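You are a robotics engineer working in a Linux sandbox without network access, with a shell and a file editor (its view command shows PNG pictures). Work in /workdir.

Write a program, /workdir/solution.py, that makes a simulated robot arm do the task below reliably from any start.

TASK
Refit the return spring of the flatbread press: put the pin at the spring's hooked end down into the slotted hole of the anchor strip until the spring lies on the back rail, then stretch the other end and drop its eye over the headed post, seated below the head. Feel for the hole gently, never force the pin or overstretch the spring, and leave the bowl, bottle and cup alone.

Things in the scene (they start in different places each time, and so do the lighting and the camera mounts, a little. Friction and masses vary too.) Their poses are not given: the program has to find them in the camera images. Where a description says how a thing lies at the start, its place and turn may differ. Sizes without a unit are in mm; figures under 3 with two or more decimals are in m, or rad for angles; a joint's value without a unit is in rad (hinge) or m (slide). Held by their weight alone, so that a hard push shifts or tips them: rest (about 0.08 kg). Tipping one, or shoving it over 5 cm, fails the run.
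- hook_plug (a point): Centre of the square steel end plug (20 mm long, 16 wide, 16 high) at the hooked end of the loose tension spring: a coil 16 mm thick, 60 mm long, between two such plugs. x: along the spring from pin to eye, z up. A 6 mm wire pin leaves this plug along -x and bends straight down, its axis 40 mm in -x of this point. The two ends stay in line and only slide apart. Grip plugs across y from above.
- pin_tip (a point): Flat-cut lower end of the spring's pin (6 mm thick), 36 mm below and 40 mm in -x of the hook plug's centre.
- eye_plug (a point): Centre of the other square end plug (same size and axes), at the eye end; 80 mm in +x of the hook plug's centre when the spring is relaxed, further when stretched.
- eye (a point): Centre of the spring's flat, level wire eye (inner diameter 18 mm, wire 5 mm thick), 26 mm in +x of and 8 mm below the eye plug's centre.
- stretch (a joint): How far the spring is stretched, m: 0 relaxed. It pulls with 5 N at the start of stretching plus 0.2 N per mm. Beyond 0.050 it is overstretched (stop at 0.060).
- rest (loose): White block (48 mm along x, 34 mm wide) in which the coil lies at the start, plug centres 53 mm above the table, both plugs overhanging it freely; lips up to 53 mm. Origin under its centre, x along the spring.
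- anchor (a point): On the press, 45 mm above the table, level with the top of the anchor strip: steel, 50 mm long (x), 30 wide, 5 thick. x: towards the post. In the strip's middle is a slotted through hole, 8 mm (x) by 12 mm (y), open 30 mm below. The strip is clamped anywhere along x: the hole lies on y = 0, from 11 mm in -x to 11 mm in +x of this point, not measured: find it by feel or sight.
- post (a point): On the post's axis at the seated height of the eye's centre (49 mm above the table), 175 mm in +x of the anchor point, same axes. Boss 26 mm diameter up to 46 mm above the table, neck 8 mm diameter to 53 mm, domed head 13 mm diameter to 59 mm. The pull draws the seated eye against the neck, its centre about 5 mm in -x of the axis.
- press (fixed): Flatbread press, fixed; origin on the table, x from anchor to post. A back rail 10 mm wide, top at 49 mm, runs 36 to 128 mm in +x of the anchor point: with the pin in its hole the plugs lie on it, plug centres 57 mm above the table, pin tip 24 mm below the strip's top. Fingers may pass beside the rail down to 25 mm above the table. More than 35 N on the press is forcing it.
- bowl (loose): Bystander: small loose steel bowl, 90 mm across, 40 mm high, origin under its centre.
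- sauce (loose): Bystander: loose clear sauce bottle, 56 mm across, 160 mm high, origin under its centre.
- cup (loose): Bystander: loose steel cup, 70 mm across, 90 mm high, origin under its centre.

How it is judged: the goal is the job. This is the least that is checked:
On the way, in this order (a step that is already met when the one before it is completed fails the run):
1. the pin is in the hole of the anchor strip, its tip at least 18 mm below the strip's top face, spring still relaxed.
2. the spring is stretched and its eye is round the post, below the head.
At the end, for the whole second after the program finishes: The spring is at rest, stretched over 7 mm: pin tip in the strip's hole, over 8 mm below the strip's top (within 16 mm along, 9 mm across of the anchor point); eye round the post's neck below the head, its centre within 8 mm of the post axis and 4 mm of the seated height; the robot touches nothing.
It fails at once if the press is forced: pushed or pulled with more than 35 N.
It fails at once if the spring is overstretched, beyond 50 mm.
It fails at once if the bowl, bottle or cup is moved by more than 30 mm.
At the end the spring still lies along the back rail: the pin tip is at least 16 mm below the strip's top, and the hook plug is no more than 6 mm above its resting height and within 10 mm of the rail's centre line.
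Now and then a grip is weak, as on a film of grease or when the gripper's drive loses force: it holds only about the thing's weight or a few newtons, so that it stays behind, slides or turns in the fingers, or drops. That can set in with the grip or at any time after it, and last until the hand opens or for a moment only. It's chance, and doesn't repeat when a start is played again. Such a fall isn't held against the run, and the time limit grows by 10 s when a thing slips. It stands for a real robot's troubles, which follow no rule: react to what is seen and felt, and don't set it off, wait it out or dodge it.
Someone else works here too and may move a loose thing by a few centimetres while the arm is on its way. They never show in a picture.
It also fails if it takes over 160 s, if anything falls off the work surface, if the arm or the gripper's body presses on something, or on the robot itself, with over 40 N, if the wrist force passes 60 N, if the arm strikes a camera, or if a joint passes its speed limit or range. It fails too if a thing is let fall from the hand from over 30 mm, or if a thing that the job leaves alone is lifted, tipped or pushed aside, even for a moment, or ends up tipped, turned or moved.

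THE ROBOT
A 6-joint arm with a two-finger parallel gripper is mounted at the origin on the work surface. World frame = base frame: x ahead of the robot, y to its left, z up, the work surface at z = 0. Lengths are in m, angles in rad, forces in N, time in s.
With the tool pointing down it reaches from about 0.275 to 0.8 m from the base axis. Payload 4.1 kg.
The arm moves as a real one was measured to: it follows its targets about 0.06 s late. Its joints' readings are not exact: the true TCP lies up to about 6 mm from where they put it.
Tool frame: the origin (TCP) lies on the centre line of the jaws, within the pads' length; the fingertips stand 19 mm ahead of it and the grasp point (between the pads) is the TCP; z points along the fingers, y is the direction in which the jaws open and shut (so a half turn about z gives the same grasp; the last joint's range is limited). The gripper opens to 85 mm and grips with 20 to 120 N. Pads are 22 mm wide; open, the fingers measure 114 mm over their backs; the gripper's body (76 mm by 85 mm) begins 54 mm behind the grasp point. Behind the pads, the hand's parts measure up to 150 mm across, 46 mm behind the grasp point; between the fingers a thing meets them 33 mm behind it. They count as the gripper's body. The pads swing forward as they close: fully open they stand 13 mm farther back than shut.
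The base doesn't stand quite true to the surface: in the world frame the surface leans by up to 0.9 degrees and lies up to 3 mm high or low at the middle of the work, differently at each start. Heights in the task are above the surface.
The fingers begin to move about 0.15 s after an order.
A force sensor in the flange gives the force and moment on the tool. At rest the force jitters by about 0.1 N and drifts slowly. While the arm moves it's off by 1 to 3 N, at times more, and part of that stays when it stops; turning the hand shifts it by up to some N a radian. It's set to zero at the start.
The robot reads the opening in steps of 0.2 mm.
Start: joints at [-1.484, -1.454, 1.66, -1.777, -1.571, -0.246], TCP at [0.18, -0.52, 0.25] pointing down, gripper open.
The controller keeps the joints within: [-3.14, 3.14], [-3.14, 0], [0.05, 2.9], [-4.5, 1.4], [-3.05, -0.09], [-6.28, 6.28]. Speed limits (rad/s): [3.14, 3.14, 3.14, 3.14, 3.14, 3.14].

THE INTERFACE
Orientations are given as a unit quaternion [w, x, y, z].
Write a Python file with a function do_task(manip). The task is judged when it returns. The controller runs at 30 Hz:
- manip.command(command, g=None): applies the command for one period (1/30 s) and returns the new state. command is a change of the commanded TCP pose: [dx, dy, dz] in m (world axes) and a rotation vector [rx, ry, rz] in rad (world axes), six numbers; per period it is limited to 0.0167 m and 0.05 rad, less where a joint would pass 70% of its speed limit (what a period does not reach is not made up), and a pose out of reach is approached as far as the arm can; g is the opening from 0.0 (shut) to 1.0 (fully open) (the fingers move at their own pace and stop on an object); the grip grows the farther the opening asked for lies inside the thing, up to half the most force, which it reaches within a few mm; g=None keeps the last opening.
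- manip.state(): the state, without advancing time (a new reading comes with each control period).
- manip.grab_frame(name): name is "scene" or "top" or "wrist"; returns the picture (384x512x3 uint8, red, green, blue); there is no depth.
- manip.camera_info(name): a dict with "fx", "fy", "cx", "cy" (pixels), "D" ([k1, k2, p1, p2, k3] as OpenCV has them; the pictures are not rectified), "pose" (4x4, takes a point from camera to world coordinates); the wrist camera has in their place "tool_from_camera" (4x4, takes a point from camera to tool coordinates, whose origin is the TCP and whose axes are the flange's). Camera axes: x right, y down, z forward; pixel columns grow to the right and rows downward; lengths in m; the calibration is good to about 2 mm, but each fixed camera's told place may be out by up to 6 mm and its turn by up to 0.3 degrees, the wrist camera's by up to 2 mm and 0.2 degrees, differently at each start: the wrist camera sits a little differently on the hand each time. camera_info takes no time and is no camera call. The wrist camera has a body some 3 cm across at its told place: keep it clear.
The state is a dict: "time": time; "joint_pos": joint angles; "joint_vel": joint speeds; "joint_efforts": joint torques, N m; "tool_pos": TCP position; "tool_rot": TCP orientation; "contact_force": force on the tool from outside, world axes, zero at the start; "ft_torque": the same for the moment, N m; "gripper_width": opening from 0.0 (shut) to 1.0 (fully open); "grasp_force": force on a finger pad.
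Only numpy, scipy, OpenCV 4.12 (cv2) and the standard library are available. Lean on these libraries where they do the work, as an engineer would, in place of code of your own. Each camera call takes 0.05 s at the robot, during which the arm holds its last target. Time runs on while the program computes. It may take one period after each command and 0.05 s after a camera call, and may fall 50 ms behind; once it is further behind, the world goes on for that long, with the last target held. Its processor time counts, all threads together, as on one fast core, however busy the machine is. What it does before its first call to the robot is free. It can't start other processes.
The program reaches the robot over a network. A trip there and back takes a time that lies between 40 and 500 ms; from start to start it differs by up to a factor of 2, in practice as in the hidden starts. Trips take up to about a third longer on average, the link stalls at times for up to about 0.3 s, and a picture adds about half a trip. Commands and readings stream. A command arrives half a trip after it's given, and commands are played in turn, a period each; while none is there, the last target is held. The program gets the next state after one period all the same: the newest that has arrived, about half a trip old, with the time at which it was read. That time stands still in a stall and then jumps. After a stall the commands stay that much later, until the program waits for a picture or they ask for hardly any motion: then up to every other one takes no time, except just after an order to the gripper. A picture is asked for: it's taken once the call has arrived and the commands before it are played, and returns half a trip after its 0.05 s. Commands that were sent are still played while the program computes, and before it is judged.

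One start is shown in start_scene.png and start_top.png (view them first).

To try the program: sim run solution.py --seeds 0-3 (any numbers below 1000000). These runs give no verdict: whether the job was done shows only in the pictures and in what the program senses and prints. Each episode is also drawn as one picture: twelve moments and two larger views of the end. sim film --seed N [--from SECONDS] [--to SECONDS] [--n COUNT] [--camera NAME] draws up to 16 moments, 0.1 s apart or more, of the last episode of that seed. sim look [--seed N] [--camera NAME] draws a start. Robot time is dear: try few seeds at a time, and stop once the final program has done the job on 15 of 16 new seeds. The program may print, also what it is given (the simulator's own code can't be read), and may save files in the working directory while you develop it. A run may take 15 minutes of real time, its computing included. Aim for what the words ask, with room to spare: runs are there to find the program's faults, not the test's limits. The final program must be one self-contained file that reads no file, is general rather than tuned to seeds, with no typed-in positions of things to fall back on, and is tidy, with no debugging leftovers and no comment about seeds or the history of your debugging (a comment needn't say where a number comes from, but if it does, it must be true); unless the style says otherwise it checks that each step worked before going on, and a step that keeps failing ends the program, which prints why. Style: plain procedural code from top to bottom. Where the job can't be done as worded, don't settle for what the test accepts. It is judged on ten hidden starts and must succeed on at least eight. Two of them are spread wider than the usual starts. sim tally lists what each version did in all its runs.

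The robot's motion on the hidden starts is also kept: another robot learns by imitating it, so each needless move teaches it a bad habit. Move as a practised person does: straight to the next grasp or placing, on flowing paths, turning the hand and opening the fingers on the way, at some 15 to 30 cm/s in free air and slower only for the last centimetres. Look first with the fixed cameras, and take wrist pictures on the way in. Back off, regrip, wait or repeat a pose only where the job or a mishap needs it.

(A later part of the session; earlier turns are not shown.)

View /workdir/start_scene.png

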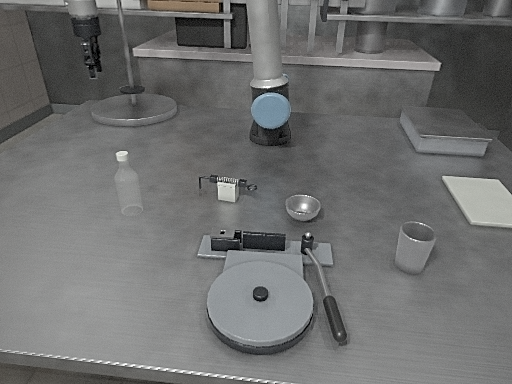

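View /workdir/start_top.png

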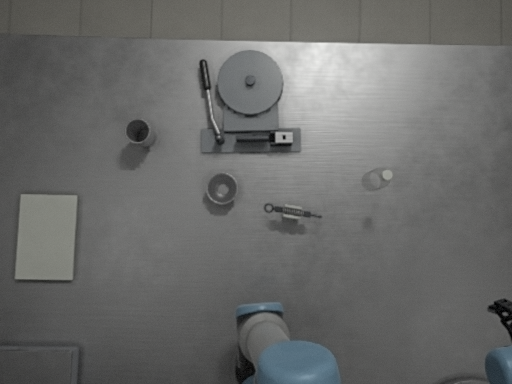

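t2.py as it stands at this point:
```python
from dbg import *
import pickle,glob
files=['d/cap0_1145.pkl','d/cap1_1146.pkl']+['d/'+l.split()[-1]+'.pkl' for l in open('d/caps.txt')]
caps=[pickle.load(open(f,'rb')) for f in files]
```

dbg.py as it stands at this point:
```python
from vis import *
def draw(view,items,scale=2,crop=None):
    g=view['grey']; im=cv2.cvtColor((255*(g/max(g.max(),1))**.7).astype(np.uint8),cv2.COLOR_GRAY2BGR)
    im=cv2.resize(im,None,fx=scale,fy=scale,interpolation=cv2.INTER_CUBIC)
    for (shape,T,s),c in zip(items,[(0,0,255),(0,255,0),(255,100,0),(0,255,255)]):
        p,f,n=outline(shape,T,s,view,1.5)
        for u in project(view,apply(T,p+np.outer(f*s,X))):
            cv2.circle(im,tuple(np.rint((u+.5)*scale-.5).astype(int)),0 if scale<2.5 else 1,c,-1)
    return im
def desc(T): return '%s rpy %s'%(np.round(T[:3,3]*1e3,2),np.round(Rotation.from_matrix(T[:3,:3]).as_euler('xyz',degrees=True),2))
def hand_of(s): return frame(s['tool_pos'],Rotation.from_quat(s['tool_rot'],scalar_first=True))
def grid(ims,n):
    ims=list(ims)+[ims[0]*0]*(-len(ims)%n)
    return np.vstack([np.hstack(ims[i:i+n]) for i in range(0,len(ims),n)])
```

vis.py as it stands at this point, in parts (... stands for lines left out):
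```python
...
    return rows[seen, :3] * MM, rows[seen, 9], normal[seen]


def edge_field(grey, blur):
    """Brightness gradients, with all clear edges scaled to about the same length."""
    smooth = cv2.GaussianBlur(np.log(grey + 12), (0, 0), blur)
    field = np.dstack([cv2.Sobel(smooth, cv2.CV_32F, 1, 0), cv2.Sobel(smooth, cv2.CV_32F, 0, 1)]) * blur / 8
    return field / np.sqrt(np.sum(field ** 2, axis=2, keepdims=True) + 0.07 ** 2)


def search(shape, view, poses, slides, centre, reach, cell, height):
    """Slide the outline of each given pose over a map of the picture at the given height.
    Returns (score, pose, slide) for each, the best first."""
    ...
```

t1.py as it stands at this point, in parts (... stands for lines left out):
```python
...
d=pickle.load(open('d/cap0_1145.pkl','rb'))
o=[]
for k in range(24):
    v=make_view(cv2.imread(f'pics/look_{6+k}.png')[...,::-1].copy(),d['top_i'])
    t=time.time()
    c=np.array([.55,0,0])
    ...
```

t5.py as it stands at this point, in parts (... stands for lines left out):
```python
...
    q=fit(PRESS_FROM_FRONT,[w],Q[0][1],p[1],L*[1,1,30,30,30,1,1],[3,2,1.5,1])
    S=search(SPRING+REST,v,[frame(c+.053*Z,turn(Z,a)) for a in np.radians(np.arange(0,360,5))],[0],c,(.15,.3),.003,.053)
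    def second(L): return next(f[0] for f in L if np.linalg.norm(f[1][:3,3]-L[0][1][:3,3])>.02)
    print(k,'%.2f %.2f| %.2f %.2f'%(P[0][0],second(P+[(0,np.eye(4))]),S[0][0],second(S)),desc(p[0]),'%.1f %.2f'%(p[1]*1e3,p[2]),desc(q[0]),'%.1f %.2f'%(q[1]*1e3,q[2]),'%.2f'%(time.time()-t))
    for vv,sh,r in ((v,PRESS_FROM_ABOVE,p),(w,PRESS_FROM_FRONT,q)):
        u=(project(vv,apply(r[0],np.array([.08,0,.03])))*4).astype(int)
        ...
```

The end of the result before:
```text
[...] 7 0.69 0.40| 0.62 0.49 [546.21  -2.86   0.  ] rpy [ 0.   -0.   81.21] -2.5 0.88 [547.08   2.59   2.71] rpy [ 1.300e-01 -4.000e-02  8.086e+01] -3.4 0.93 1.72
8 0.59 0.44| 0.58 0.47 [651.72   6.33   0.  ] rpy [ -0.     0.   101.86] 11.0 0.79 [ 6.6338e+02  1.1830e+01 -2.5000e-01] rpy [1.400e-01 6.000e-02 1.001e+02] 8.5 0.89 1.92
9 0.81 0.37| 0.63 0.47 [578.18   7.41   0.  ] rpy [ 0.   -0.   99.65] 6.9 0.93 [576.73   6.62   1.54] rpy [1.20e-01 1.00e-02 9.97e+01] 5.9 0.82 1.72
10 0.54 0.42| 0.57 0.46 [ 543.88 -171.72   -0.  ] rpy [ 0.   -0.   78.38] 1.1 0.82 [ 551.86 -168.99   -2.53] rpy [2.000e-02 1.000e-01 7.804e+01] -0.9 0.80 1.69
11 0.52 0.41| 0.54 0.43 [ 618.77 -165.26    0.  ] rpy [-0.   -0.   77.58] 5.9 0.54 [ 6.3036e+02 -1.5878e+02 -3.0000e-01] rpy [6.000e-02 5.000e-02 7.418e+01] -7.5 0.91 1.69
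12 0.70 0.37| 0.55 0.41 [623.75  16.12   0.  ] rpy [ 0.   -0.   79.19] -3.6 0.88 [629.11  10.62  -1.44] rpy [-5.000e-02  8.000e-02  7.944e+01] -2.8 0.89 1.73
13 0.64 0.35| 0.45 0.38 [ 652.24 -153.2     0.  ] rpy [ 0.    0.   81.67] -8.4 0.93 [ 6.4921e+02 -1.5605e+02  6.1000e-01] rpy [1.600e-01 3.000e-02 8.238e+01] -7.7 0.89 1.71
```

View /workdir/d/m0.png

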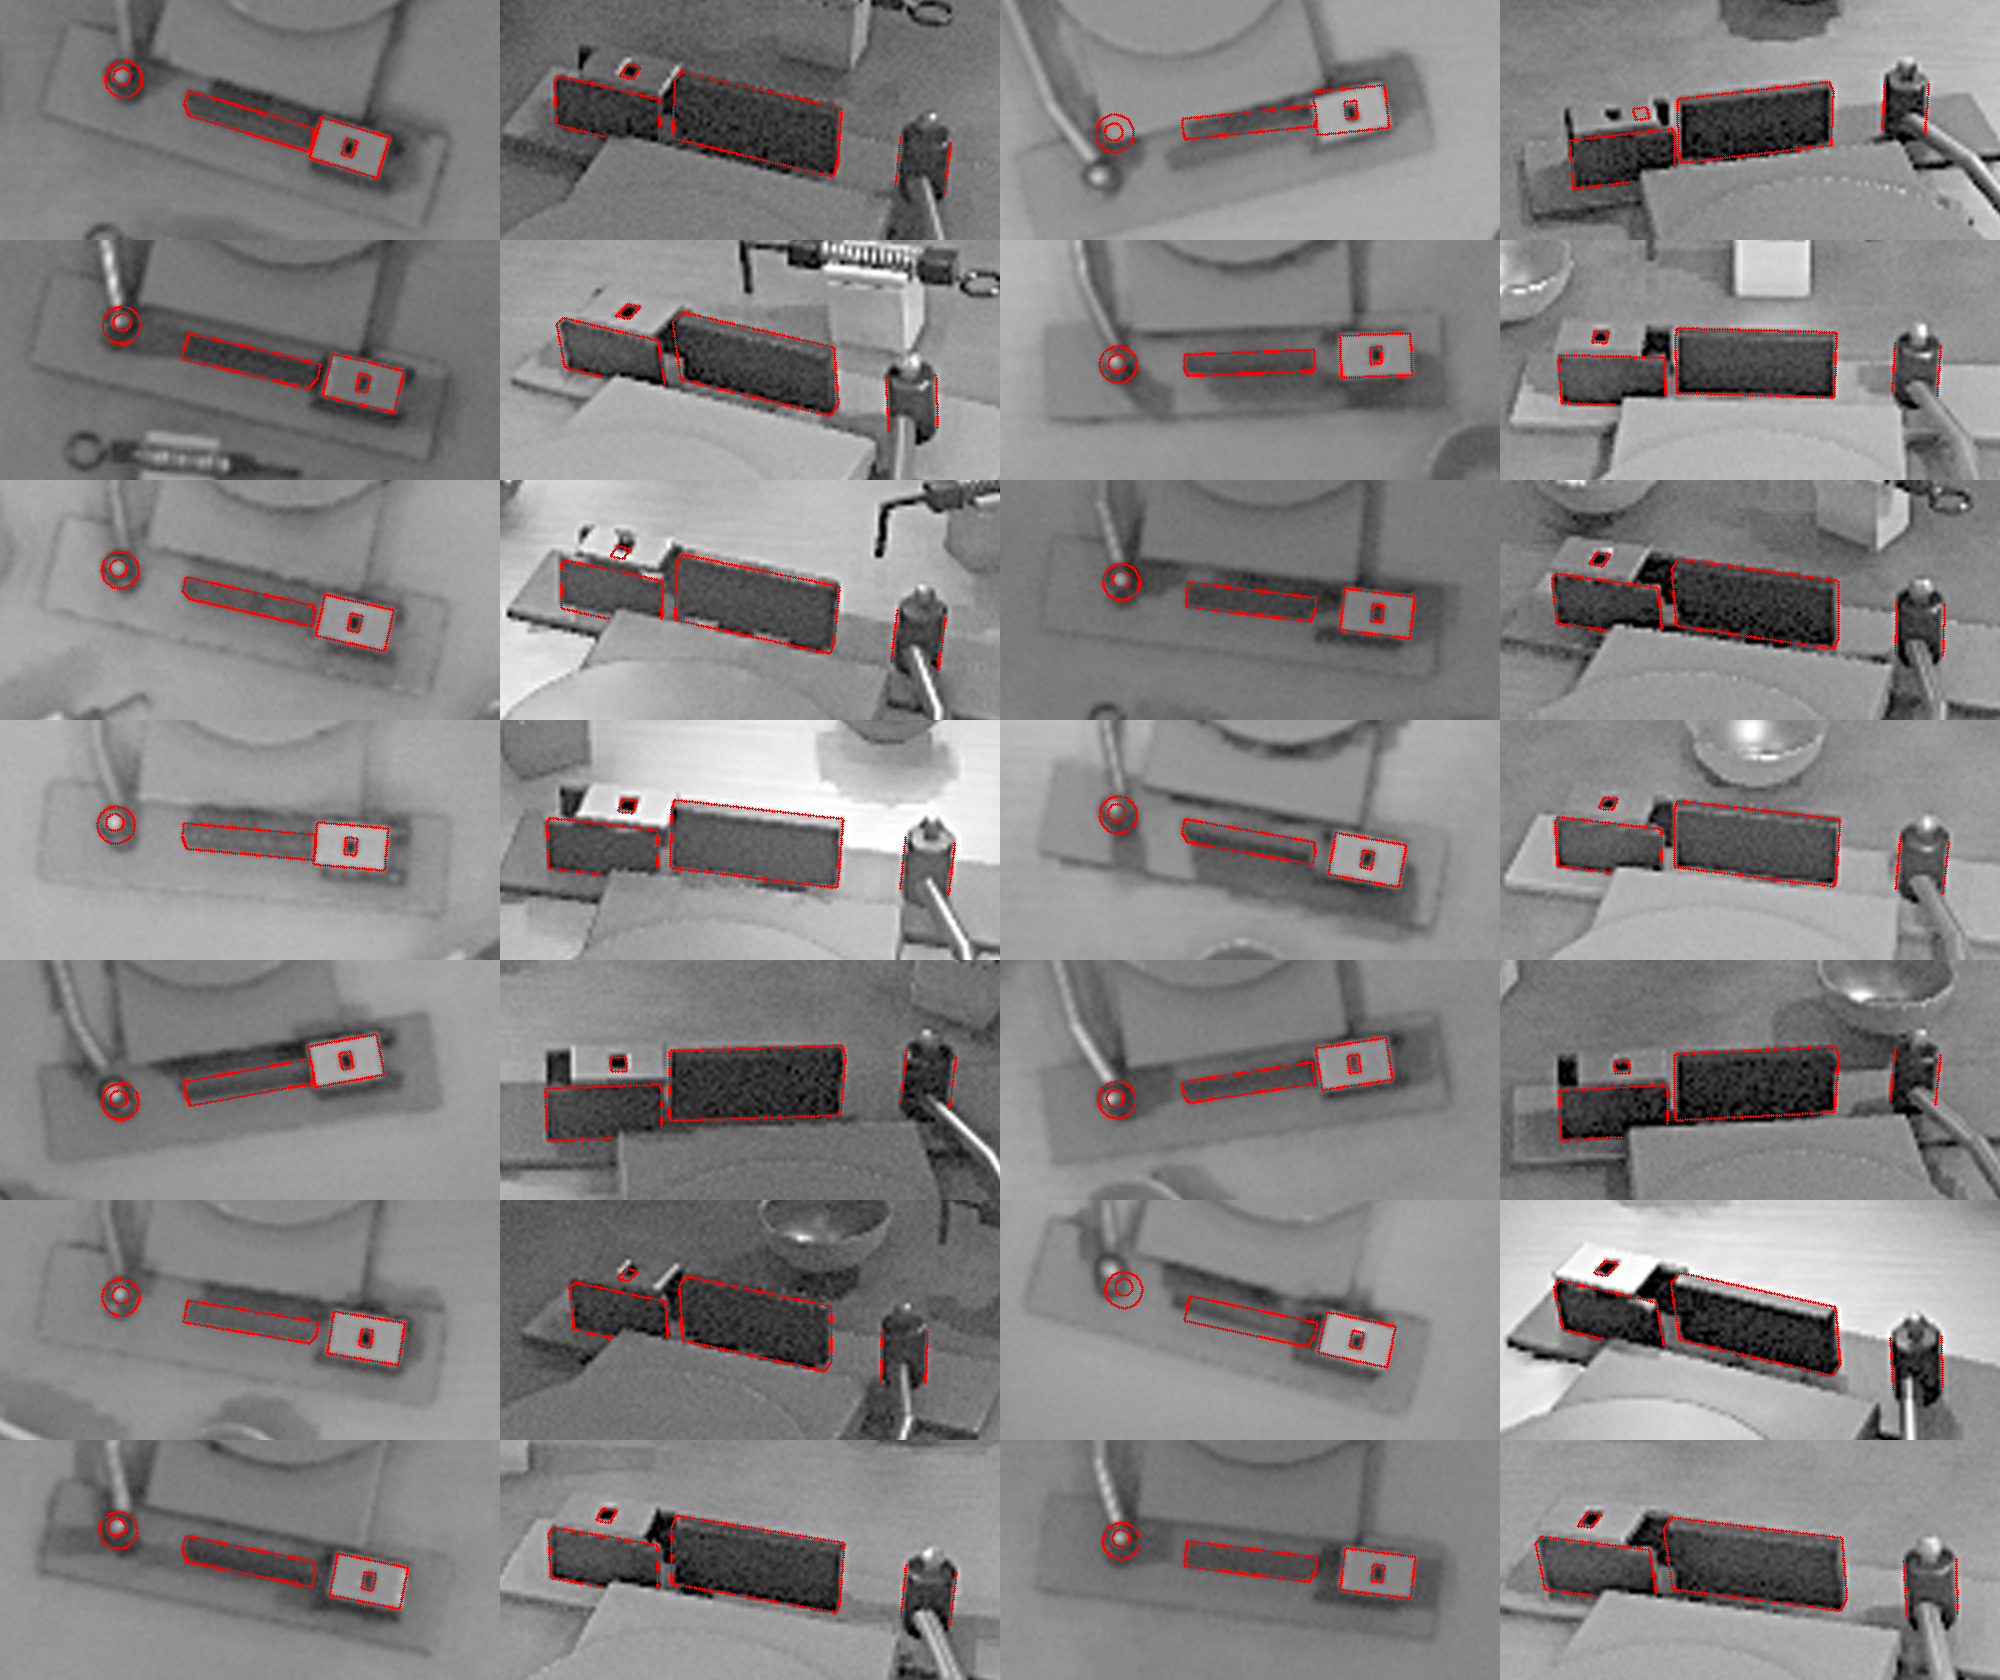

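```bash
cd /workdir; python - <<'E'
s=open('vis.py').read()
a=s.index('def search'); b=s.index('def fit')
s=s[:a]+'''def search(shape, view, guesses, reach, cell):
    """Slide the outline of each guess (pose, slide) by up to reach (x, y) over a level map of the
    picture. Returns (score, pose, slide) for each, the best first."""
    eye = view["pose"][:3, 3]
    stencils, height = [], None
    for T, slide in guesses:
        points, factor, normal = outline(shape, T, slide, view, cell / MM)
        if len(points) < 20:
            continue
        world = apply(T, points + np.outer(factor * slide, X))
        height = height or np.median(world[:, 2])
        flat = eye + (world - eye) * (height - eye[2]) / (world[:, 2:] - eye[2])
        jacobian = np.stack([project(view, flat + 1e-4 * e) - project(view, flat) for e in (X, Y)], axis=1)
        stencils.append((T, slide, np.rint(flat[:, :2] / cell).astype(int), unit(np.einsum("nij,nj->ni", jacobian, normal))))
    if not stencils:
        return [(0.0, *guesses[0])]
    steps = np.rint(np.ones(2) * reach / cell).astype(int)
    cells = np.vstack([stencil[2] for stencil in stencils])
    low, high = cells.min(axis=0) - steps, cells.max(axis=0) + steps + 1
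    gx, gy = np.meshgrid(np.arange(low[0], high[0]) * cell, np.arange(low[1], high[1]) * cell)
    pixels = project(view, np.dstack([gx, gy, np.full_like(gx, height)]))
    field = edge_field(sample(view["grey"], pixels))
    field *= np.all((pixels > 1) & (pixels < np.array(view["grey"].shape[::-1]) - 2), axis=2)[..., None]
    found = []
    for T, slide, cells, rise in stencils:
        first, last = cells.min(axis=0), cells.max(axis=0) + 1
        template = np.zeros((*(last - first)[::-1], 2), np.float32)
        np.add.at(template, tuple((cells - first).T[::-1]), rise / len(rise))
        (x0, y0), (x1, y1) = first - steps - low, last + steps - low
        _, score, _, best = cv2.minMaxLoc(cv2.matchTemplate(field[y0:y1, x0:x1], template, cv2.TM_CCORR))
        found.append((score, frame(np.r_[(best - steps) * cell, 0]) @ T, slide))
    return sorted(found, key=lambda f: -f[0])


def turned(T, span, step, slides=(0.0,), about=np.zeros(3)):
    """Guesses for search: T turned about the upright through one of its points, by up to span degrees."""
    pivot = apply(T, about)
    return [(frame(pivot, turn(Z, angle)) @ frame(-pivot) @ T, slide)
            for angle in np.radians(np.arange(-span, span + 0.01, step)) for slide in slides]


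'''+s[b:]
s=s.replace("def edge_field(grey, blur)","def edge_field(grey)").replace("(0, 0), blur)","(0, 0), 1.0)").replace("* blur / 8","/ 8")
open('vis.py','w').write(s)
E
cat > t5.py <<'E'
from t2 import *
import time
cv2.setNumThreads(1)
L=np.array([.005,.005,1e-4,1e-4,1e-4,.05,.01])
looks=[dict(caps[0],top=cv2.imread(f'pics/look_{6+k}.png')[...,::-1].copy(),scene=None) for k in range(14,24)]
for k,d in enumerate(caps+looks):
    v=make_view(d['top'],d['top_i']); c=np.array([.55,0,0])
    t=time.time()
    P=search(STRIP,v,turned(frame(c,turn(Z,np.pi/2)),60,6),(.25,.4),.003)
    hole=fit(STRIP,[v],P[0][1],0,L*[1,1,1,1,1,1,0],[2,1])[0]
    v2=dict(v,grey=v['grey'].copy()); u=project(v,apply(hole,.045*Z)).astype(int); v2['grey'][u[1]-12:u[1]+12,u[0]-14:u[0]+14]=v['grey'][u[1]-12:u[1]+12,u[0]-14:u[0]+14].mean()
    t0=time.time(); P2=search(STRIP,v2,turned(frame(c,turn(Z,np.pi/2)),60,6),(.25,.4),.003); t+=time.time()-t0
    S=search(SPRING+REST,v,turned(frame(c+.053*Z,turn(Z,np.pi/2)),100,5),(.25,.4),.003)
    def second(L): return next((f[0] for f in L if np.linalg.norm(f[1][:3,3]-L[0][1][:3,3])>.02),0)
    print(k,'%.2f %.2f| %.2f %.2f'%(P[0][0],P2[0][0],S[0][0],second(S)),end=' ')
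    if d['scene'] is None: print(); continue
    w=make_view(d['scene'],d['scene_i'])
    Q=search(PRESS_FROM_FRONT[1:],w,turned(hole,10,2),.03,.002)
    q=fit(PRESS_FROM_FRONT[1:],[w],Q[0][1],0,L*[1,1,30,30,30,1,0],[3,2,1])
    yaw=yaw_of(q[0]); T=frame(hole[:3,3],turn(Z,yaw))
    fs=[fit(PRESS_FROM_ABOVE[:2]+PRESS_FROM_ABOVE[3:],[v],T@frame(-h*X),h,L*[1,1,1,1,1,.05,.5],[1.5,1]) for h in (-.008,0,.008)]
    p=max(fs,key=lambda f:f[2])
    q2=fit(PRESS_FROM_FRONT,[w],q[0],p[1],L*[1,1,30,30,30,1,.3],[1.5,1])
    print('%.2f %.2f yaw %.2f %.2f %.2f'%(Q[0][0],q[2],np.degrees(yaw_of(hole)),np.degrees(yaw),np.degrees(yaw_of(p[0]))),[(round(f[1]*1e3,1).item(),round(f[2],2).item()) for f in fs],'h %.1f %.1f'%(p[1]*1e3,q2[1]*1e3),'%.2f'%(time.time()-t))
E
python t5.py
cat > ex2.py <<'E'
import sys; sys.path.insert(0,'/workdir')
from vis import *
import pickle
Ro=Rotation
def do_task(m):
    s=m.state(); log=[]; pics=[]; marks={}
    cmd=[np.array(s['tool_pos']),Ro.from_quat(s['tool_rot'],scalar_first=True)]
    def down(yaw): return Ro.from_euler('z',yaw+np.pi)*Ro.from_euler('x',np.pi)
    def go(p,R=None,g=None,v=.25,name=None):
        if name: marks[name]=len(log)
        p0,R0=cmd; R=R0 if R is None else R; dr=(R*R0.inv()).as_rotvec(); n=int(max(np.linalg.norm(p-p0)/v,np.linalg.norm(dr)/.7,.7)*30); u0=0
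        for i in range(1,n+1):
            t=i/n; u=t**3*(10-15*t+6*t*t)
            st=m.command(np.r_[(p-p0)*(u-u0),dr*(u-u0)],g); log.append((st,p0+(p-p0)*u)); u0=u
        cmd[:]=[p,R]
    def pic():
        for i in range(3): m.command(np.zeros(6))
        im=m.grab_frame('wrist'); pics.append((im,m.state(),m.camera_info('wrist'),cmd[0]))
    sp,sy,hole,py=np.array([.455,-.167,.053]),np.radians(88.4),np.array([.5466,-.029,.0455]),np.radians(106.55)
    e=np.array([np.cos(sy),np.sin(sy),0]); d=np.array([np.cos(py),np.sin(py),0]); l=np.cross(Z,d)
    go(sp-.03*e+.1*Z,down(sy),.47); pic()
    go(sp+.008*Z+.001*X,v=.1); pic()
    go(cmd[0],g=0,name='grip'); go(cmd[0]); pic()
    go(cmd[0]+.05*Z,name='lift'); pic()
    go(hole+.085*d+.034*l+.056*Z,down(py),name='carry'); pic()
    go(hole+.108*d+.050*Z); pic()
    go(hole+.108*d+.041*Z,v=.003,name='press'); go(cmd[0]); go(cmd[0]-.004*d,v=.004,name='slide'); go(cmd[0]);
    go(hole+.104*d+.050*Z,v=.005,name='up'); pic()
    go(hole+.12*d+.050*Z); pic()
    pickle.dump((pics,log,marks),open(f'/workdir/d/ex2.pkl','wb'))
E
sim run ex2.py --seeds 1
python - <<'E'
from dbg import *
import pickle
np.set_printoptions(suppress=True,linewidth=200)
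pics,log,marks=pickle.load(open('d/ex2.pkl','rb'))
cv2.imwrite('d/m0.png',cv2.resize(grid([p[0][...,::-1] for p in pics],3),None,fx=1.3,fy=1.3))
print(marks)
for i in range(marks['grip'],len(log),3):
    s,c=log[i]; print(i,s['time'],(s['tool_pos']*1e3).round(2),((s['tool_pos']-c)*1e3).round(2),s['contact_force'].round(2),s['ft_torque'].round(3),round(s['gripper_width']*85,1),round(s['grasp_force'],1))
E
```

View /workdir/d/m0.png

```text
0 0.86 0.45| 0.60 0.41 0.67 0.74 yaw 73.34 73.48 73.41 [(-11.3, 0.64), (5.2, 0.98), (6.7, 0.95)] h 5.2 6.1 0.87
1 0.89 0.46| 0.52 0.38 0.81 0.90 yaw 106.07 105.84 105.82 [(-4.7, 0.89), (-0.7, 0.97), (3.5, 0.91)] h -0.7 -1.9 0.82
2 0.82 0.41| 0.56 0.35 0.80 0.93 yaw 74.32 76.77 76.68 [(-4.6, 0.75), (2.2, 0.92), (5.9, 0.86)] h 2.2 3.7 0.84
3 0.82 0.43| 0.62 0.41 0.86 0.97 yaw 91.59 93.42 93.39 [(-7.1, 0.95), (-4.1, 0.96), (7.5, 0.68)] h -4.1 -7.5 0.83
4 0.83 0.38| 0.58 0.30 0.67 0.79 yaw 75.56 75.86 75.81 [(-4.9, 0.78), (3.0, 0.97), (5.2, 0.95)] h 3.0 1.3 0.82
5 0.87 0.41| 0.62 0.37 0.75 0.79 yaw 83.10 83.29 83.25 [(-8.3, 0.9), (-3.2, 0.88), (7.6, 0.69)] h -8.3 -8.4 0.80
6 0.87 0.34| 0.61 0.28 0.71 0.81 yaw 85.37 85.85 85.82 [(-8.0, 0.57), (5.1, 0.89), (9.6, 0.99)] h 9.6 9.2 0.83
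7 0.86 0.43| 0.61 0.47 0.71 0.93 yaw 79.44 80.87 80.85 [(-5.7, 0.91), (-2.4, 0.91), (7.2, 0.66)] h -5.7 -3.8 0.84
8 0.89 0.43| 0.58 0.45 0.82 0.88 yaw 100.94 100.11 100.10 [(-9.7, 0.64), (5.5, 0.99), (8.2, 0.93)] h 5.5 8.3 0.81
9 0.88 0.42| 0.63 0.39 0.81 0.83 yaw 98.76 99.64 99.61 [(-6.3, 0.61), (4.2, 0.98), (6.5, 0.97)] h 4.2 5.8 0.83
10 0.89 0.38| 0.56 0.40 0.62 0.80 yaw 77.83 78.05 78.04 [(-1.8, 0.97), (1.0, 0.97), (2.8, 0.97)] h 2.8 -0.2 0.81
11 0.87 0.37| 0.55 0.35 0.76 0.91 yaw 73.05 74.26 74.24 [(-7.0, 0.94), (-5.2, 0.92), (10.7, 0.58)] h -7.0 -7.6 0.83
12 0.85 0.39| 0.54 0.41 0.79 0.88 yaw 78.64 79.46 79.43 [(-6.7, 0.94), (-2.7, 0.94), (6.6, 0.67)] h -6.7 -4.0 0.81
13 0.86 0.38| 0.45 0.38 0.76 0.88 yaw 82.35 82.54 82.48 [(-8.7, 0.91), (-2.9, 0.82), (7.7, 0.72)] h -8.7 -7.7 0.65
14 0.90 0.45| 0.62 0.41 
15 0.87 0.43| 0.53 0.44 
16 0.87 0.38| 0.54 0.38 
17 0.80 0.45| 0.53 0.35 
18 0.88 0.41| 0.57 0.33 
19 0.84 0.36| 0.51 0.39 
20 0.84 0.37| 0.54 0.37 
21 0.87 0.39| 0.53 0.36 
22 0.83 0.43| 0.58 0.37 
23 0.91 0.47| 0.49 0.44 
seed 1: ran (21.53 s)
  peaks (forces smoothed over 0.04 s; joint_speed as a share of its limit): {'wrist_N': 4.74, 'joint_speed': 0.41}
seed 1 drawn, picture: /workdir/pics/film_17_1.png
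1 run
{'grip': 81, 'lift': 123, 'carry': 144, 'press': 190, 'slide': 301, 'up': 351}
81 4.0333 [ 456.   -167.01   61.  ] [-0.   -0.01  0.  ] [-1.38 -0.66 -0.12] [ 0.011 -0.003 -0.013] 39.9 0.0
84 4.125 [ 455.98 -167.     61.01] [-0.02 -0.    0.01] [-1.58 -0.47 -0.27] [-0.008  0.016 -0.012] 39.9 0.0
87 4.225 [ 455.99 -166.97   60.98] [-0.01  0.03 -0.02] [-1.4  -0.33 -0.27] [-0.002  0.003 -0.013] 39.9 0.0
90 4.3 [ 456.01 -166.99   61.03] [0.01 0.01 0.03] [-1.66 -0.32 -0.12] [-0.007  0.008 -0.015] 39.9 0.0
93 4.425 [ 456.   -167.01   61.03] [ 0.   -0.01  0.03] [-1.36 -0.52 -0.11] [ 0.013  0.027 -0.022] 39.9 0.0
96 4.525 [ 456.   -167.     61.01] [-0.   -0.    0.01] [-1.28 -0.24 -0.17] [ 0.011  0.007 -0.02 ] 39.9 0.0
99 4.6333 [ 456.   -167.     61.01] [-0.   -0.    0.01] [-1.29 -0.2  -0.36] [-0.022 -0.014 -0.024] 27.9 0.0
102 4.7333 [ 456.   -167.     61.02] [ 0.   -0.    0.02] [ 1.96 -0.11  4.99] [-0.023 -0.672  0.11 ] 14.6 61.6
105 4.8167 [ 456.09 -167.07   61.14] [ 0.09 -0.07  0.14] [-1.34 -0.07  2.02] [-0.013  0.032 -0.017] 14.6 61.0
108 4.9333 [ 456.1  -167.08   61.16] [ 0.1  -0.08  0.16] [-1.47 -0.24  2.17] [-0.018  0.026 -0.012] 14.6 60.9
111 5.0083 [ 456.1  -167.08   61.14] [ 0.1  -0.08  0.14] [-1.56 -0.12  2.07] [-0.023  0.052 -0.029] 14.6 61.0
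114 5.1083 [ 456.09 -167.06   61.15] [ 0.09 -0.06  0.15] [-1.35 -0.43  2.22] [-0.018  0.026 -0.012] 14.6 60.9
117 5.2167 [ 456.09 -167.08   61.15] [ 0.09 -0.08  0.15] [-1.51 -0.24  2.28] [-0.011  0.057 -0.025] 14.6 61.0
120 5.325 [ 456.11 -167.09   61.17] [ 0.11 -0.09  0.17] [-1.53 -0.38  2.38] [-0.017  0.07  -0.041] 14.6 61.0
123 6.2083 [ 456.07 -167.08   61.13] [ 0.07 -0.08  0.08] [-1.51 -0.3   2.36] [-0.015  0.045 -0.038] 14.6 60.9
126 6.2917 [ 456.09 -167.08   61.14] [ 0.09 -0.08 -2.4 ] [-1.56 -0.16  2.2 ] [-0.011  0.046 -0.025] 14.6 60.9
129 6.4083 [ 456.1  -167.09   61.16] [  0.1   -0.09 -10.33] [-1.68 -0.4   2.29] [-0.018  0.037 -0.02 ] 14.6 61.0
132 6.5 [ 456.1  -167.08   61.15] [  0.1   -0.08 -22.62] [-1.63 -0.31  2.31] [-0.03   0.048 -0.016] 14.6 60.9
135 6.5833 [ 456.11 -167.08   61.17] [  0.11  -0.08 -35.58] [-1.62 -0.36  2.29] [-0.02   0.046 -0.02 ] 14.6 60.9
138 6.7 [ 455.88 -166.92   61.82] [ -0.12   0.08 -44.61] [-2.05 -0.89 -2.3 ] [ 0.119  0.035 -0.02 ] 14.6 60.4
141 6.7667 [ 455.79 -166.85   64.41] [ -0.21   0.15 -46.22] [-1.11 -0.91 -1.65] [ 0.047 -0.03  -0.005] 14.6 60.4
144 7.6833 [ 455.92 -166.91  110.85] [-0.1  -0.04 -0.15] [-1.54 -0.75 -1.71] [ 0.081  0.004 -0.025] 14.6 60.4
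147 7.7833 [ 455.93 -166.92  110.88] [-1.14 -6.59  0.18] [-1.61 -0.76 -1.95] [ 0.077  0.007 -0.029] 14.6 60.4
150 7.8667 [ 455.91 -166.9   110.85] [ -4.74 -28.78   1.15] [-1.55 -0.62 -1.66] [ 0.073  0.017 -0.025] 14.6 60.4
153 7.9667 [ 455.92 -166.93  110.89] [-10.8  -66.53   2.9 ] [-1.37 -0.68 -1.8 ] [ 0.068  0.004 -0.012] 14.6 60.4
156 8.05 [ 455.91 -166.91  110.87] [ -18.25 -112.67    4.98] [-1.54 -0.45 -1.79] [ 0.079  0.02  -0.027] 14.6 60.4
159 8.1917 [ 456.32 -164.62  110.77] [ -25.   -154.78    6.89] [-1.79 -2.   -2.06] [-0.225  0.066 -0.009] 14.6 60.4
162 8.2917 [ 458.61 -150.52  110.09] [ -28.04 -173.75    7.7 ] [-2.74 -3.05 -0.6 ] [-0.344  0.086 -0.007] 14.6 60.4
165 8.3667 [ 462.16 -128.95  109.11] [ -27.15 -168.74    7.47] [-2.05 -2.41 -0.76] [-0.212  0.073 -0.019] 14.6 60.5
168 8.4167 [ 465.25 -109.96  108.25] [ -24.55 -152.76    6.75] [-1.04 -2.46 -0.14] [-0.152  0.043 -0.02 ] 14.6 60.5
171 9.3583 [489.67  42.86 101.36] [-0.73 -0.68  0.  ] [-0.17 -0.19 -1.92] [ 0.066  0.046 -0.01 ] 14.6 60.4
174 9.4667 [489.68  42.85 101.35] [-3.89 -4.53  0.72] [-0.02 -0.07 -1.75] [ 0.091  0.023 -0.008] 14.6 60.4
177 9.575 [489.69  42.82 101.38] [ -9.69 -11.64   2.09] [-0.14 -0.15 -1.75] [0.079 0.041 0.017] 14.6 60.4
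180 9.6833 [489.69  42.83 101.38] [-16.56 -20.02   3.67] [-0.24 -0.06 -1.92] [0.083 0.024 0.002] 14.6 60.4
183 9.775 [489.86  43.01 101.34] [-22.21 -26.92   4.97] [-0.7 -0.5 -1.5] [ 0.026  0.061 -0.006] 14.6 60.4
186 9.8667 [490.99  44.4  101.08] [-24.24 -29.39   5.44] [-0.49 -0.85 -1.68] [ 0.01   0.083 -0.02 ] 14.6 60.4
189 9.975 [495.36  49.65 100.13] [-20.48 -24.87   4.63] [-0.09  0.26 -2.05] [ 0.096 -0.04  -0.013] 14.6 60.4
192 10.825 [515.73  74.56  95.36] [-0.11  0.03 -0.14] [-0.18  0.02 -1.66] [ 0.06   0.035 -0.001] 14.6 60.4
195 10.9083 [515.72  74.57  95.37] [-0.12  0.04 -0.1 ] [ 0.08 -0.01 -1.58] [0.08  0.018 0.003] 14.6 60.4
198 11.025 [515.72  74.56  95.36] [-0.12  0.04 -0.07] [ 0.16  0.12 -1.51] [0.079 0.033 0.005] 14.6 60.4
201 11.1333 [515.71  74.56  95.35] [-0.13  0.03  0.03] [-0.04  0.05 -1.26] [0.077 0.041 0.02 ] 14.6 60.4
204 11.2333 [515.71  74.56  95.34] [-0.13  0.03  0.16] [-0.06 -0.14 -1.48] [ 0.058  0.011 -0.015] 14.6 60.4
207 11.325 [515.72  74.55  95.35] [-0.12  0.02  0.37] [ 0.2  -0.12 -1.52] [0.06  0.025 0.001] 14.6 60.4
210 11.3833 [515.72  74.57  95.34] [-0.11  0.04  0.62] [ 0.21 -0.02 -1.48] [ 0.052  0.027 -0.003] 14.6 60.4
213 11.4583 [515.71  74.54  95.3 ] [-0.13  0.02  0.9 ] [-0.03  0.05 -1.42] [0.076 0.04  0.002] 14.6 60.4
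216 11.6167 [515.73  74.56  95.1 ] [-0.11  0.04  1.07] [-0.16  0.02 -1.71] [0.09  0.031 0.014] 14.6 60.4
219 11.7333 [515.74  74.55  94.93] [-0.09  0.02  1.32] [ 0.03 -0.12 -1.79] [0.07 0.06 0.02] 14.6 60.4
222 11.8333 [515.74  74.56  94.67] [-0.1   0.03  1.53] [-0.09 -0.17 -1.57] [0.052 0.026 0.008] 14.6 60.4
225 11.9167 [515.72  74.55  94.41] [-0.11  0.03  1.76] [-0.24 -0.07 -1.67] [ 0.069  0.019 -0.007] 14.6 60.4
228 12.025 [515.74  74.55  94.06] [-0.1   0.03  1.95] [ 0.2  -0.39 -1.7 ] [ 0.074  0.02  -0.009] 14.6 60.4
231 12.1167 [515.74  74.54  93.71] [-0.09  0.01  2.15] [ 0.04 -0.2  -1.7 ] [ 0.072  0.031 -0.005] 14.6 60.4
234 12.2083 [515.73  74.55  93.49] [-0.11  0.02  2.49] [-0.08 -0.03 -1.36] [ 0.058  0.015 -0.002] 14.6 60.4
237 12.275 [515.75  74.57  93.23] [-0.09  0.04  2.79] [-0.05 -0.16 -1.57] [0.08  0.024 0.014] 14.6 60.4
240 12.3917 [515.72  74.57  92.63] [-0.11  0.04  2.74] [ 0.13 -0.35 -1.54] [ 0.073  0.028 -0.   ] 14.6 60.4
243 12.5083 [515.73  74.55  92.03] [-0.1   0.02  2.68] [-0.23 -0.   -0.95] [ 0.067  0.018 -0.012] 14.6 60.4
246 12.5833 [515.72  74.55  91.59] [-0.12  0.03  2.73] [-0.06  0.22 -1.37] [ 0.06   0.021 -0.014] 14.6 60.4
249 12.6833 [515.72  74.55  91.03] [-0.11  0.02  2.64] [-0.21  0.11 -1.02] [ 0.069  0.022 -0.031] 14.6 60.4
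252 12.825 [515.69  74.55  90.22] [-0.15  0.02  2.25] [-0.35  0.29 -1.2 ] [ 0.052  0.019 -0.004] 14.6 60.4
255 12.9333 [515.72  74.59  89.65] [-0.12  0.06  2.06] [-0.06  0.27 -1.36] [ 0.055  0.034 -0.004] 14.6 60.4
258 13.025 [515.73  74.57  89.17] [-0.1   0.04  1.89] [-0.31  0.06 -1.16] [ 0.071  0.008 -0.008] 14.6 60.4
261 13.125 [515.71  74.56  88.67] [-0.13  0.03  1.64] [ 0.08  0.23 -1.17] [ 0.066  0.026 -0.004] 14.6 60.4
264 13.2083 [515.7   74.55  88.27] [-0.13  0.02  1.45] [-0.26 -0.01 -0.77] [0.05  0.026 0.001] 14.6 60.5
267 13.3083 [515.76  74.57  87.9 ] [-0.08  0.04  1.23] [ 0.04  0.25 -0.55] [0.012 0.011 0.001] 14.6 60.5
270 13.425 [515.8   74.54  87.49] [-0.04  0.02  0.92] [ 0.04  0.19 -0.24] [-0.003  0.019 -0.   ] 14.6 60.6
273 13.5167 [515.81  74.52  87.26] [-0.02 -0.    0.74] [-0.12  0.61  0.5 ] [-0.036 -0.011 -0.005] 14.6 60.7
276 13.6167 [515.82  74.51  87.01] [-0.02 -0.02  0.5 ] [-0.15  0.38  0.45] [-0.054  0.011  0.   ] 14.6 60.7
279 13.7167 [515.85  74.53  86.84] [0.02 0.   0.34] [-0.43  0.34  0.63] [-0.089 -0.011 -0.002] 14.6 60.7
282 13.8 [515.87  74.53  86.71] [ 0.03 -0.    0.21] [-0.02  0.6   0.9 ] [-0.096  0.003  0.017] 14.6 60.8
285 13.9167 [515.88  74.51  86.62] [ 0.04 -0.01  0.12] [-0.17  0.83  1.01] [-0.069  0.011 -0.017] 14.6 60.8
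288 14.0 [515.88  74.52  86.58] [ 0.04 -0.    0.08] [-0.01  0.73  1.  ] [-0.088  0.002  0.016] 14.6 60.8
291 14.1333 [515.88  74.52  86.58] [ 0.04 -0.    0.08] [-0.31  0.8   0.89] [-0.093 -0.001 -0.019] 14.6 60.8
294 14.2167 [515.87  74.53  86.57] [ 0.03 -0.    0.07] [-0.08  0.64  0.73] [-0.101  0.001  0.006] 14.6 60.8
297 14.3333 [515.89  74.53  86.58] [0.05 0.01 0.08] [-0.09  0.43  0.94] [-0.103  0.012  0.003] 14.6 60.8
300 14.4167 [515.87  74.53  86.58] [0.04 0.01 0.08] [-0.28  0.69  0.79] [-0.093  0.003 -0.004] 14.6 60.8
303 14.525 [515.87  74.53  86.56] [0.02 0.04 0.06] [-0.3   0.76  0.91] [-0.085  0.01  -0.023] 14.6 60.8
306 14.6333 [515.87  74.53  86.56] [-0.04  0.25  0.06] [-0.01  0.36  0.87] [-0.1    0.014  0.005] 14.6 60.8
309 14.725 [515.88  74.54  86.58] [-0.16  0.69  0.08] [-0.21  0.71  0.92] [-0.07  -0.001  0.022] 14.6 60.8
312 14.8 [515.88  74.52  86.59] [-0.35  1.3   0.09] [-0.28  0.83  0.87] [-0.094 -0.008 -0.021] 14.6 60.8
315 14.8833 [515.89  74.53  86.58] [-0.56  2.04  0.08] [-0.09  0.77  0.97] [-0.066 -0.003  0.014] 14.6 60.8
318 14.9583 [515.89  74.47  86.59] [-0.76  2.69  0.09] [-0.06  0.7   0.81] [-0.098 -0.017 -0.006] 14.6 60.8
321 15.0833 [515.98  74.23  86.59] [-0.85  3.03  0.09] [-0.09  0.42  1.05] [-0.085 -0.     0.012] 14.6 60.8
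324 15.1583 [516.06  73.93  86.58] [-0.87  3.09  0.08] [-0.22  0.56  1.04] [-0.077 -0.028 -0.014] 14.6 60.8
327 15.3167 [516.34  72.96  86.56] [-0.63  2.25  0.06] [-0.06  0.85  0.44] [-0.093 -0.005 -0.008] 14.6 60.8
330 15.4167 [516.55  72.22  86.57] [-0.43  1.53  0.07] [0.06 0.42 0.97] [-0.083 -0.017  0.007] 14.6 60.8
333 15.525 [516.78  71.52  86.57] [-0.2   0.83  0.07] [-0.23  0.6   0.74] [-0.09  -0.033  0.024] 14.6 60.8
336 15.6333 [516.93  70.97  86.56] [-0.04  0.28  0.06] [-0.33  0.39  0.42] [-0.091 -0.01   0.022] 14.6 60.8
339 15.725 [517.01  70.73  86.57] [0.03 0.03 0.07] [-0.24  0.35  0.64] [-0.103 -0.016 -0.005] 14.6 60.8
342 15.8333 [517.02  70.68  86.56] [ 0.05 -0.01  0.06] [-0.33  0.59  0.71] [-0.084 -0.032 -0.002] 14.6 60.8
345 15.9 [517.02  70.69  86.57] [ 0.04 -0.01  0.07] [-0.23  0.54  0.74] [-0.123 -0.024  0.003] 14.6 60.8
348 15.9833 [517.02  70.7   86.59] [0.05 0.01 0.09] [-0.36  0.6   0.67] [-0.108 -0.019 -0.007] 14.6 60.8
351 16.1083 [517.    70.68  86.56] [ 0.03 -0.01  0.06] [-0.42  0.26  0.67] [-0.098 -0.017 -0.009] 14.6 60.8
354 16.2083 [517.01  70.7   86.56] [0.03 0.   0.03] [-0.39  0.37  0.52] [-0.074 -0.021 -0.002] 14.6 60.8
357 16.275 [517.03  70.69  86.56] [ 0.05  0.   -0.1 ] [-0.33  0.47  0.66] [-0.089 -0.016 -0.01 ] 14.6 60.8
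360 16.4167 [517.02  70.69  86.59] [ 0.05 -0.   -0.34] [-0.25  0.65  0.51] [-0.099 -0.019 -0.012] 14.6 60.8
363 16.525 [517.03  70.69  86.57] [ 0.06  0.   -0.77] [-0.37  0.55  0.43] [-0.101 -0.033 -0.019] 14.6 60.8
366 16.6167 [517.02  70.68  86.58] [ 0.04 -0.02 -1.34] [-0.29  0.72  0.72] [-0.109 -0.027  0.003] 14.6 60.8
369 16.7 [517.01  70.69  86.59] [ 0.03  0.   -2.05] [-0.6   0.41  0.59] [-0.117 -0.024  0.   ] 14.6 60.7
372 16.8333 [517.02  70.68  86.75] [ 0.05 -0.01 -2.73] [-0.23  0.07  0.  ] [-0.177 -0.082  0.002] 14.6 60.7
375 16.925 [517.02  70.65  86.97] [ 0.04 -0.05 -3.41] [-0.15 -0.16 -0.14] [-0.225 -0.064  0.016] 14.6 60.6
378 16.9917 [516.98  70.63  87.17] [ 0.01 -0.06 -4.14] [-0.32 -0.21 -0.35] [-0.172 -0.035  0.004] 14.6 60.5
381 17.125 [516.94  70.69  87.86] [-0.03 -0.   -4.37] [-0.33  0.23 -1.01] [-0.045 -0.026  0.012] 14.6 60.4
384 17.1917 [516.89  70.71  88.26] [-0.08  0.02 -4.83] [-0.24  0.55 -1.89] [ 0.047  0.023 -0.   ] 14.6 60.4
387 17.3167 [516.86  70.73  89.22] [-0.11  0.04 -4.63] [-0.04  0.08 -1.94] [ 0.088  0.033 -0.02 ] 14.6 60.3
390 17.4083 [516.84  70.74  90.02] [-0.13  0.05 -4.46] [-0.26  0.01 -2.18] [ 0.095  0.018 -0.018] 14.6 60.3
393 17.5167 [516.85  70.73  91.02] [-0.13  0.04 -3.93] [ 0.17  0.03 -1.98] [ 0.098  0.021 -0.014] 14.6 60.3
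396 17.6333 [516.85  70.72  92.11] [-0.13  0.03 -3.16] [-0.14  0.18 -1.97] [ 0.082  0.04  -0.009] 14.6 60.3
399 17.7333 [516.88  70.72  92.99] [-0.09  0.03 -2.44] [ 0.03  0.39 -1.95] [ 0.073  0.042 -0.002] 14.6 60.3
402 17.8083 [516.85  70.74  93.54] [-0.13  0.05 -1.96] [-0.1   0.33 -1.68] [ 0.062  0.036 -0.003] 14.6 60.3
405 18.6583 [516.88  70.73  95.37] [-0.09  0.02 -0.13] [-0.1  -0.02 -1.71] [0.072 0.026 0.011] 14.6 60.3
408 18.7667 [516.86  70.71  95.36] [ 0.12 -0.76 -0.14] [ 0.05  0.22 -1.66] [ 0.069  0.049 -0.016] 14.6 60.3
411 18.8167 [516.85  70.73  95.36] [ 0.83 -3.18 -0.14] [-0.2  -0.08 -1.8 ] [ 0.078  0.037 -0.009] 14.6 60.3
414 18.9583 [516.85  70.73  95.35] [ 1.95 -6.95 -0.15] [ 0.11 -0.14 -1.81] [ 0.078  0.023 -0.032] 14.6 60.3
417 19.0667 [516.86  70.75  95.38] [  3.15 -10.9   -0.12] [-0.04 -0.12 -1.68] [0.077 0.019 0.001] 14.6 60.3
420 19.1667 [516.73  71.17  95.37] [  3.9  -13.46  -0.13] [-0.27 -0.63 -1.63] [ 0.076  0.02  -0.022] 14.6 60.3
423 19.2667 [516.27  72.63  95.34] [  3.82 -13.29  -0.16] [ 0.29 -0.8  -1.96] [0.029 0.011 0.017] 14.6 60.3
```

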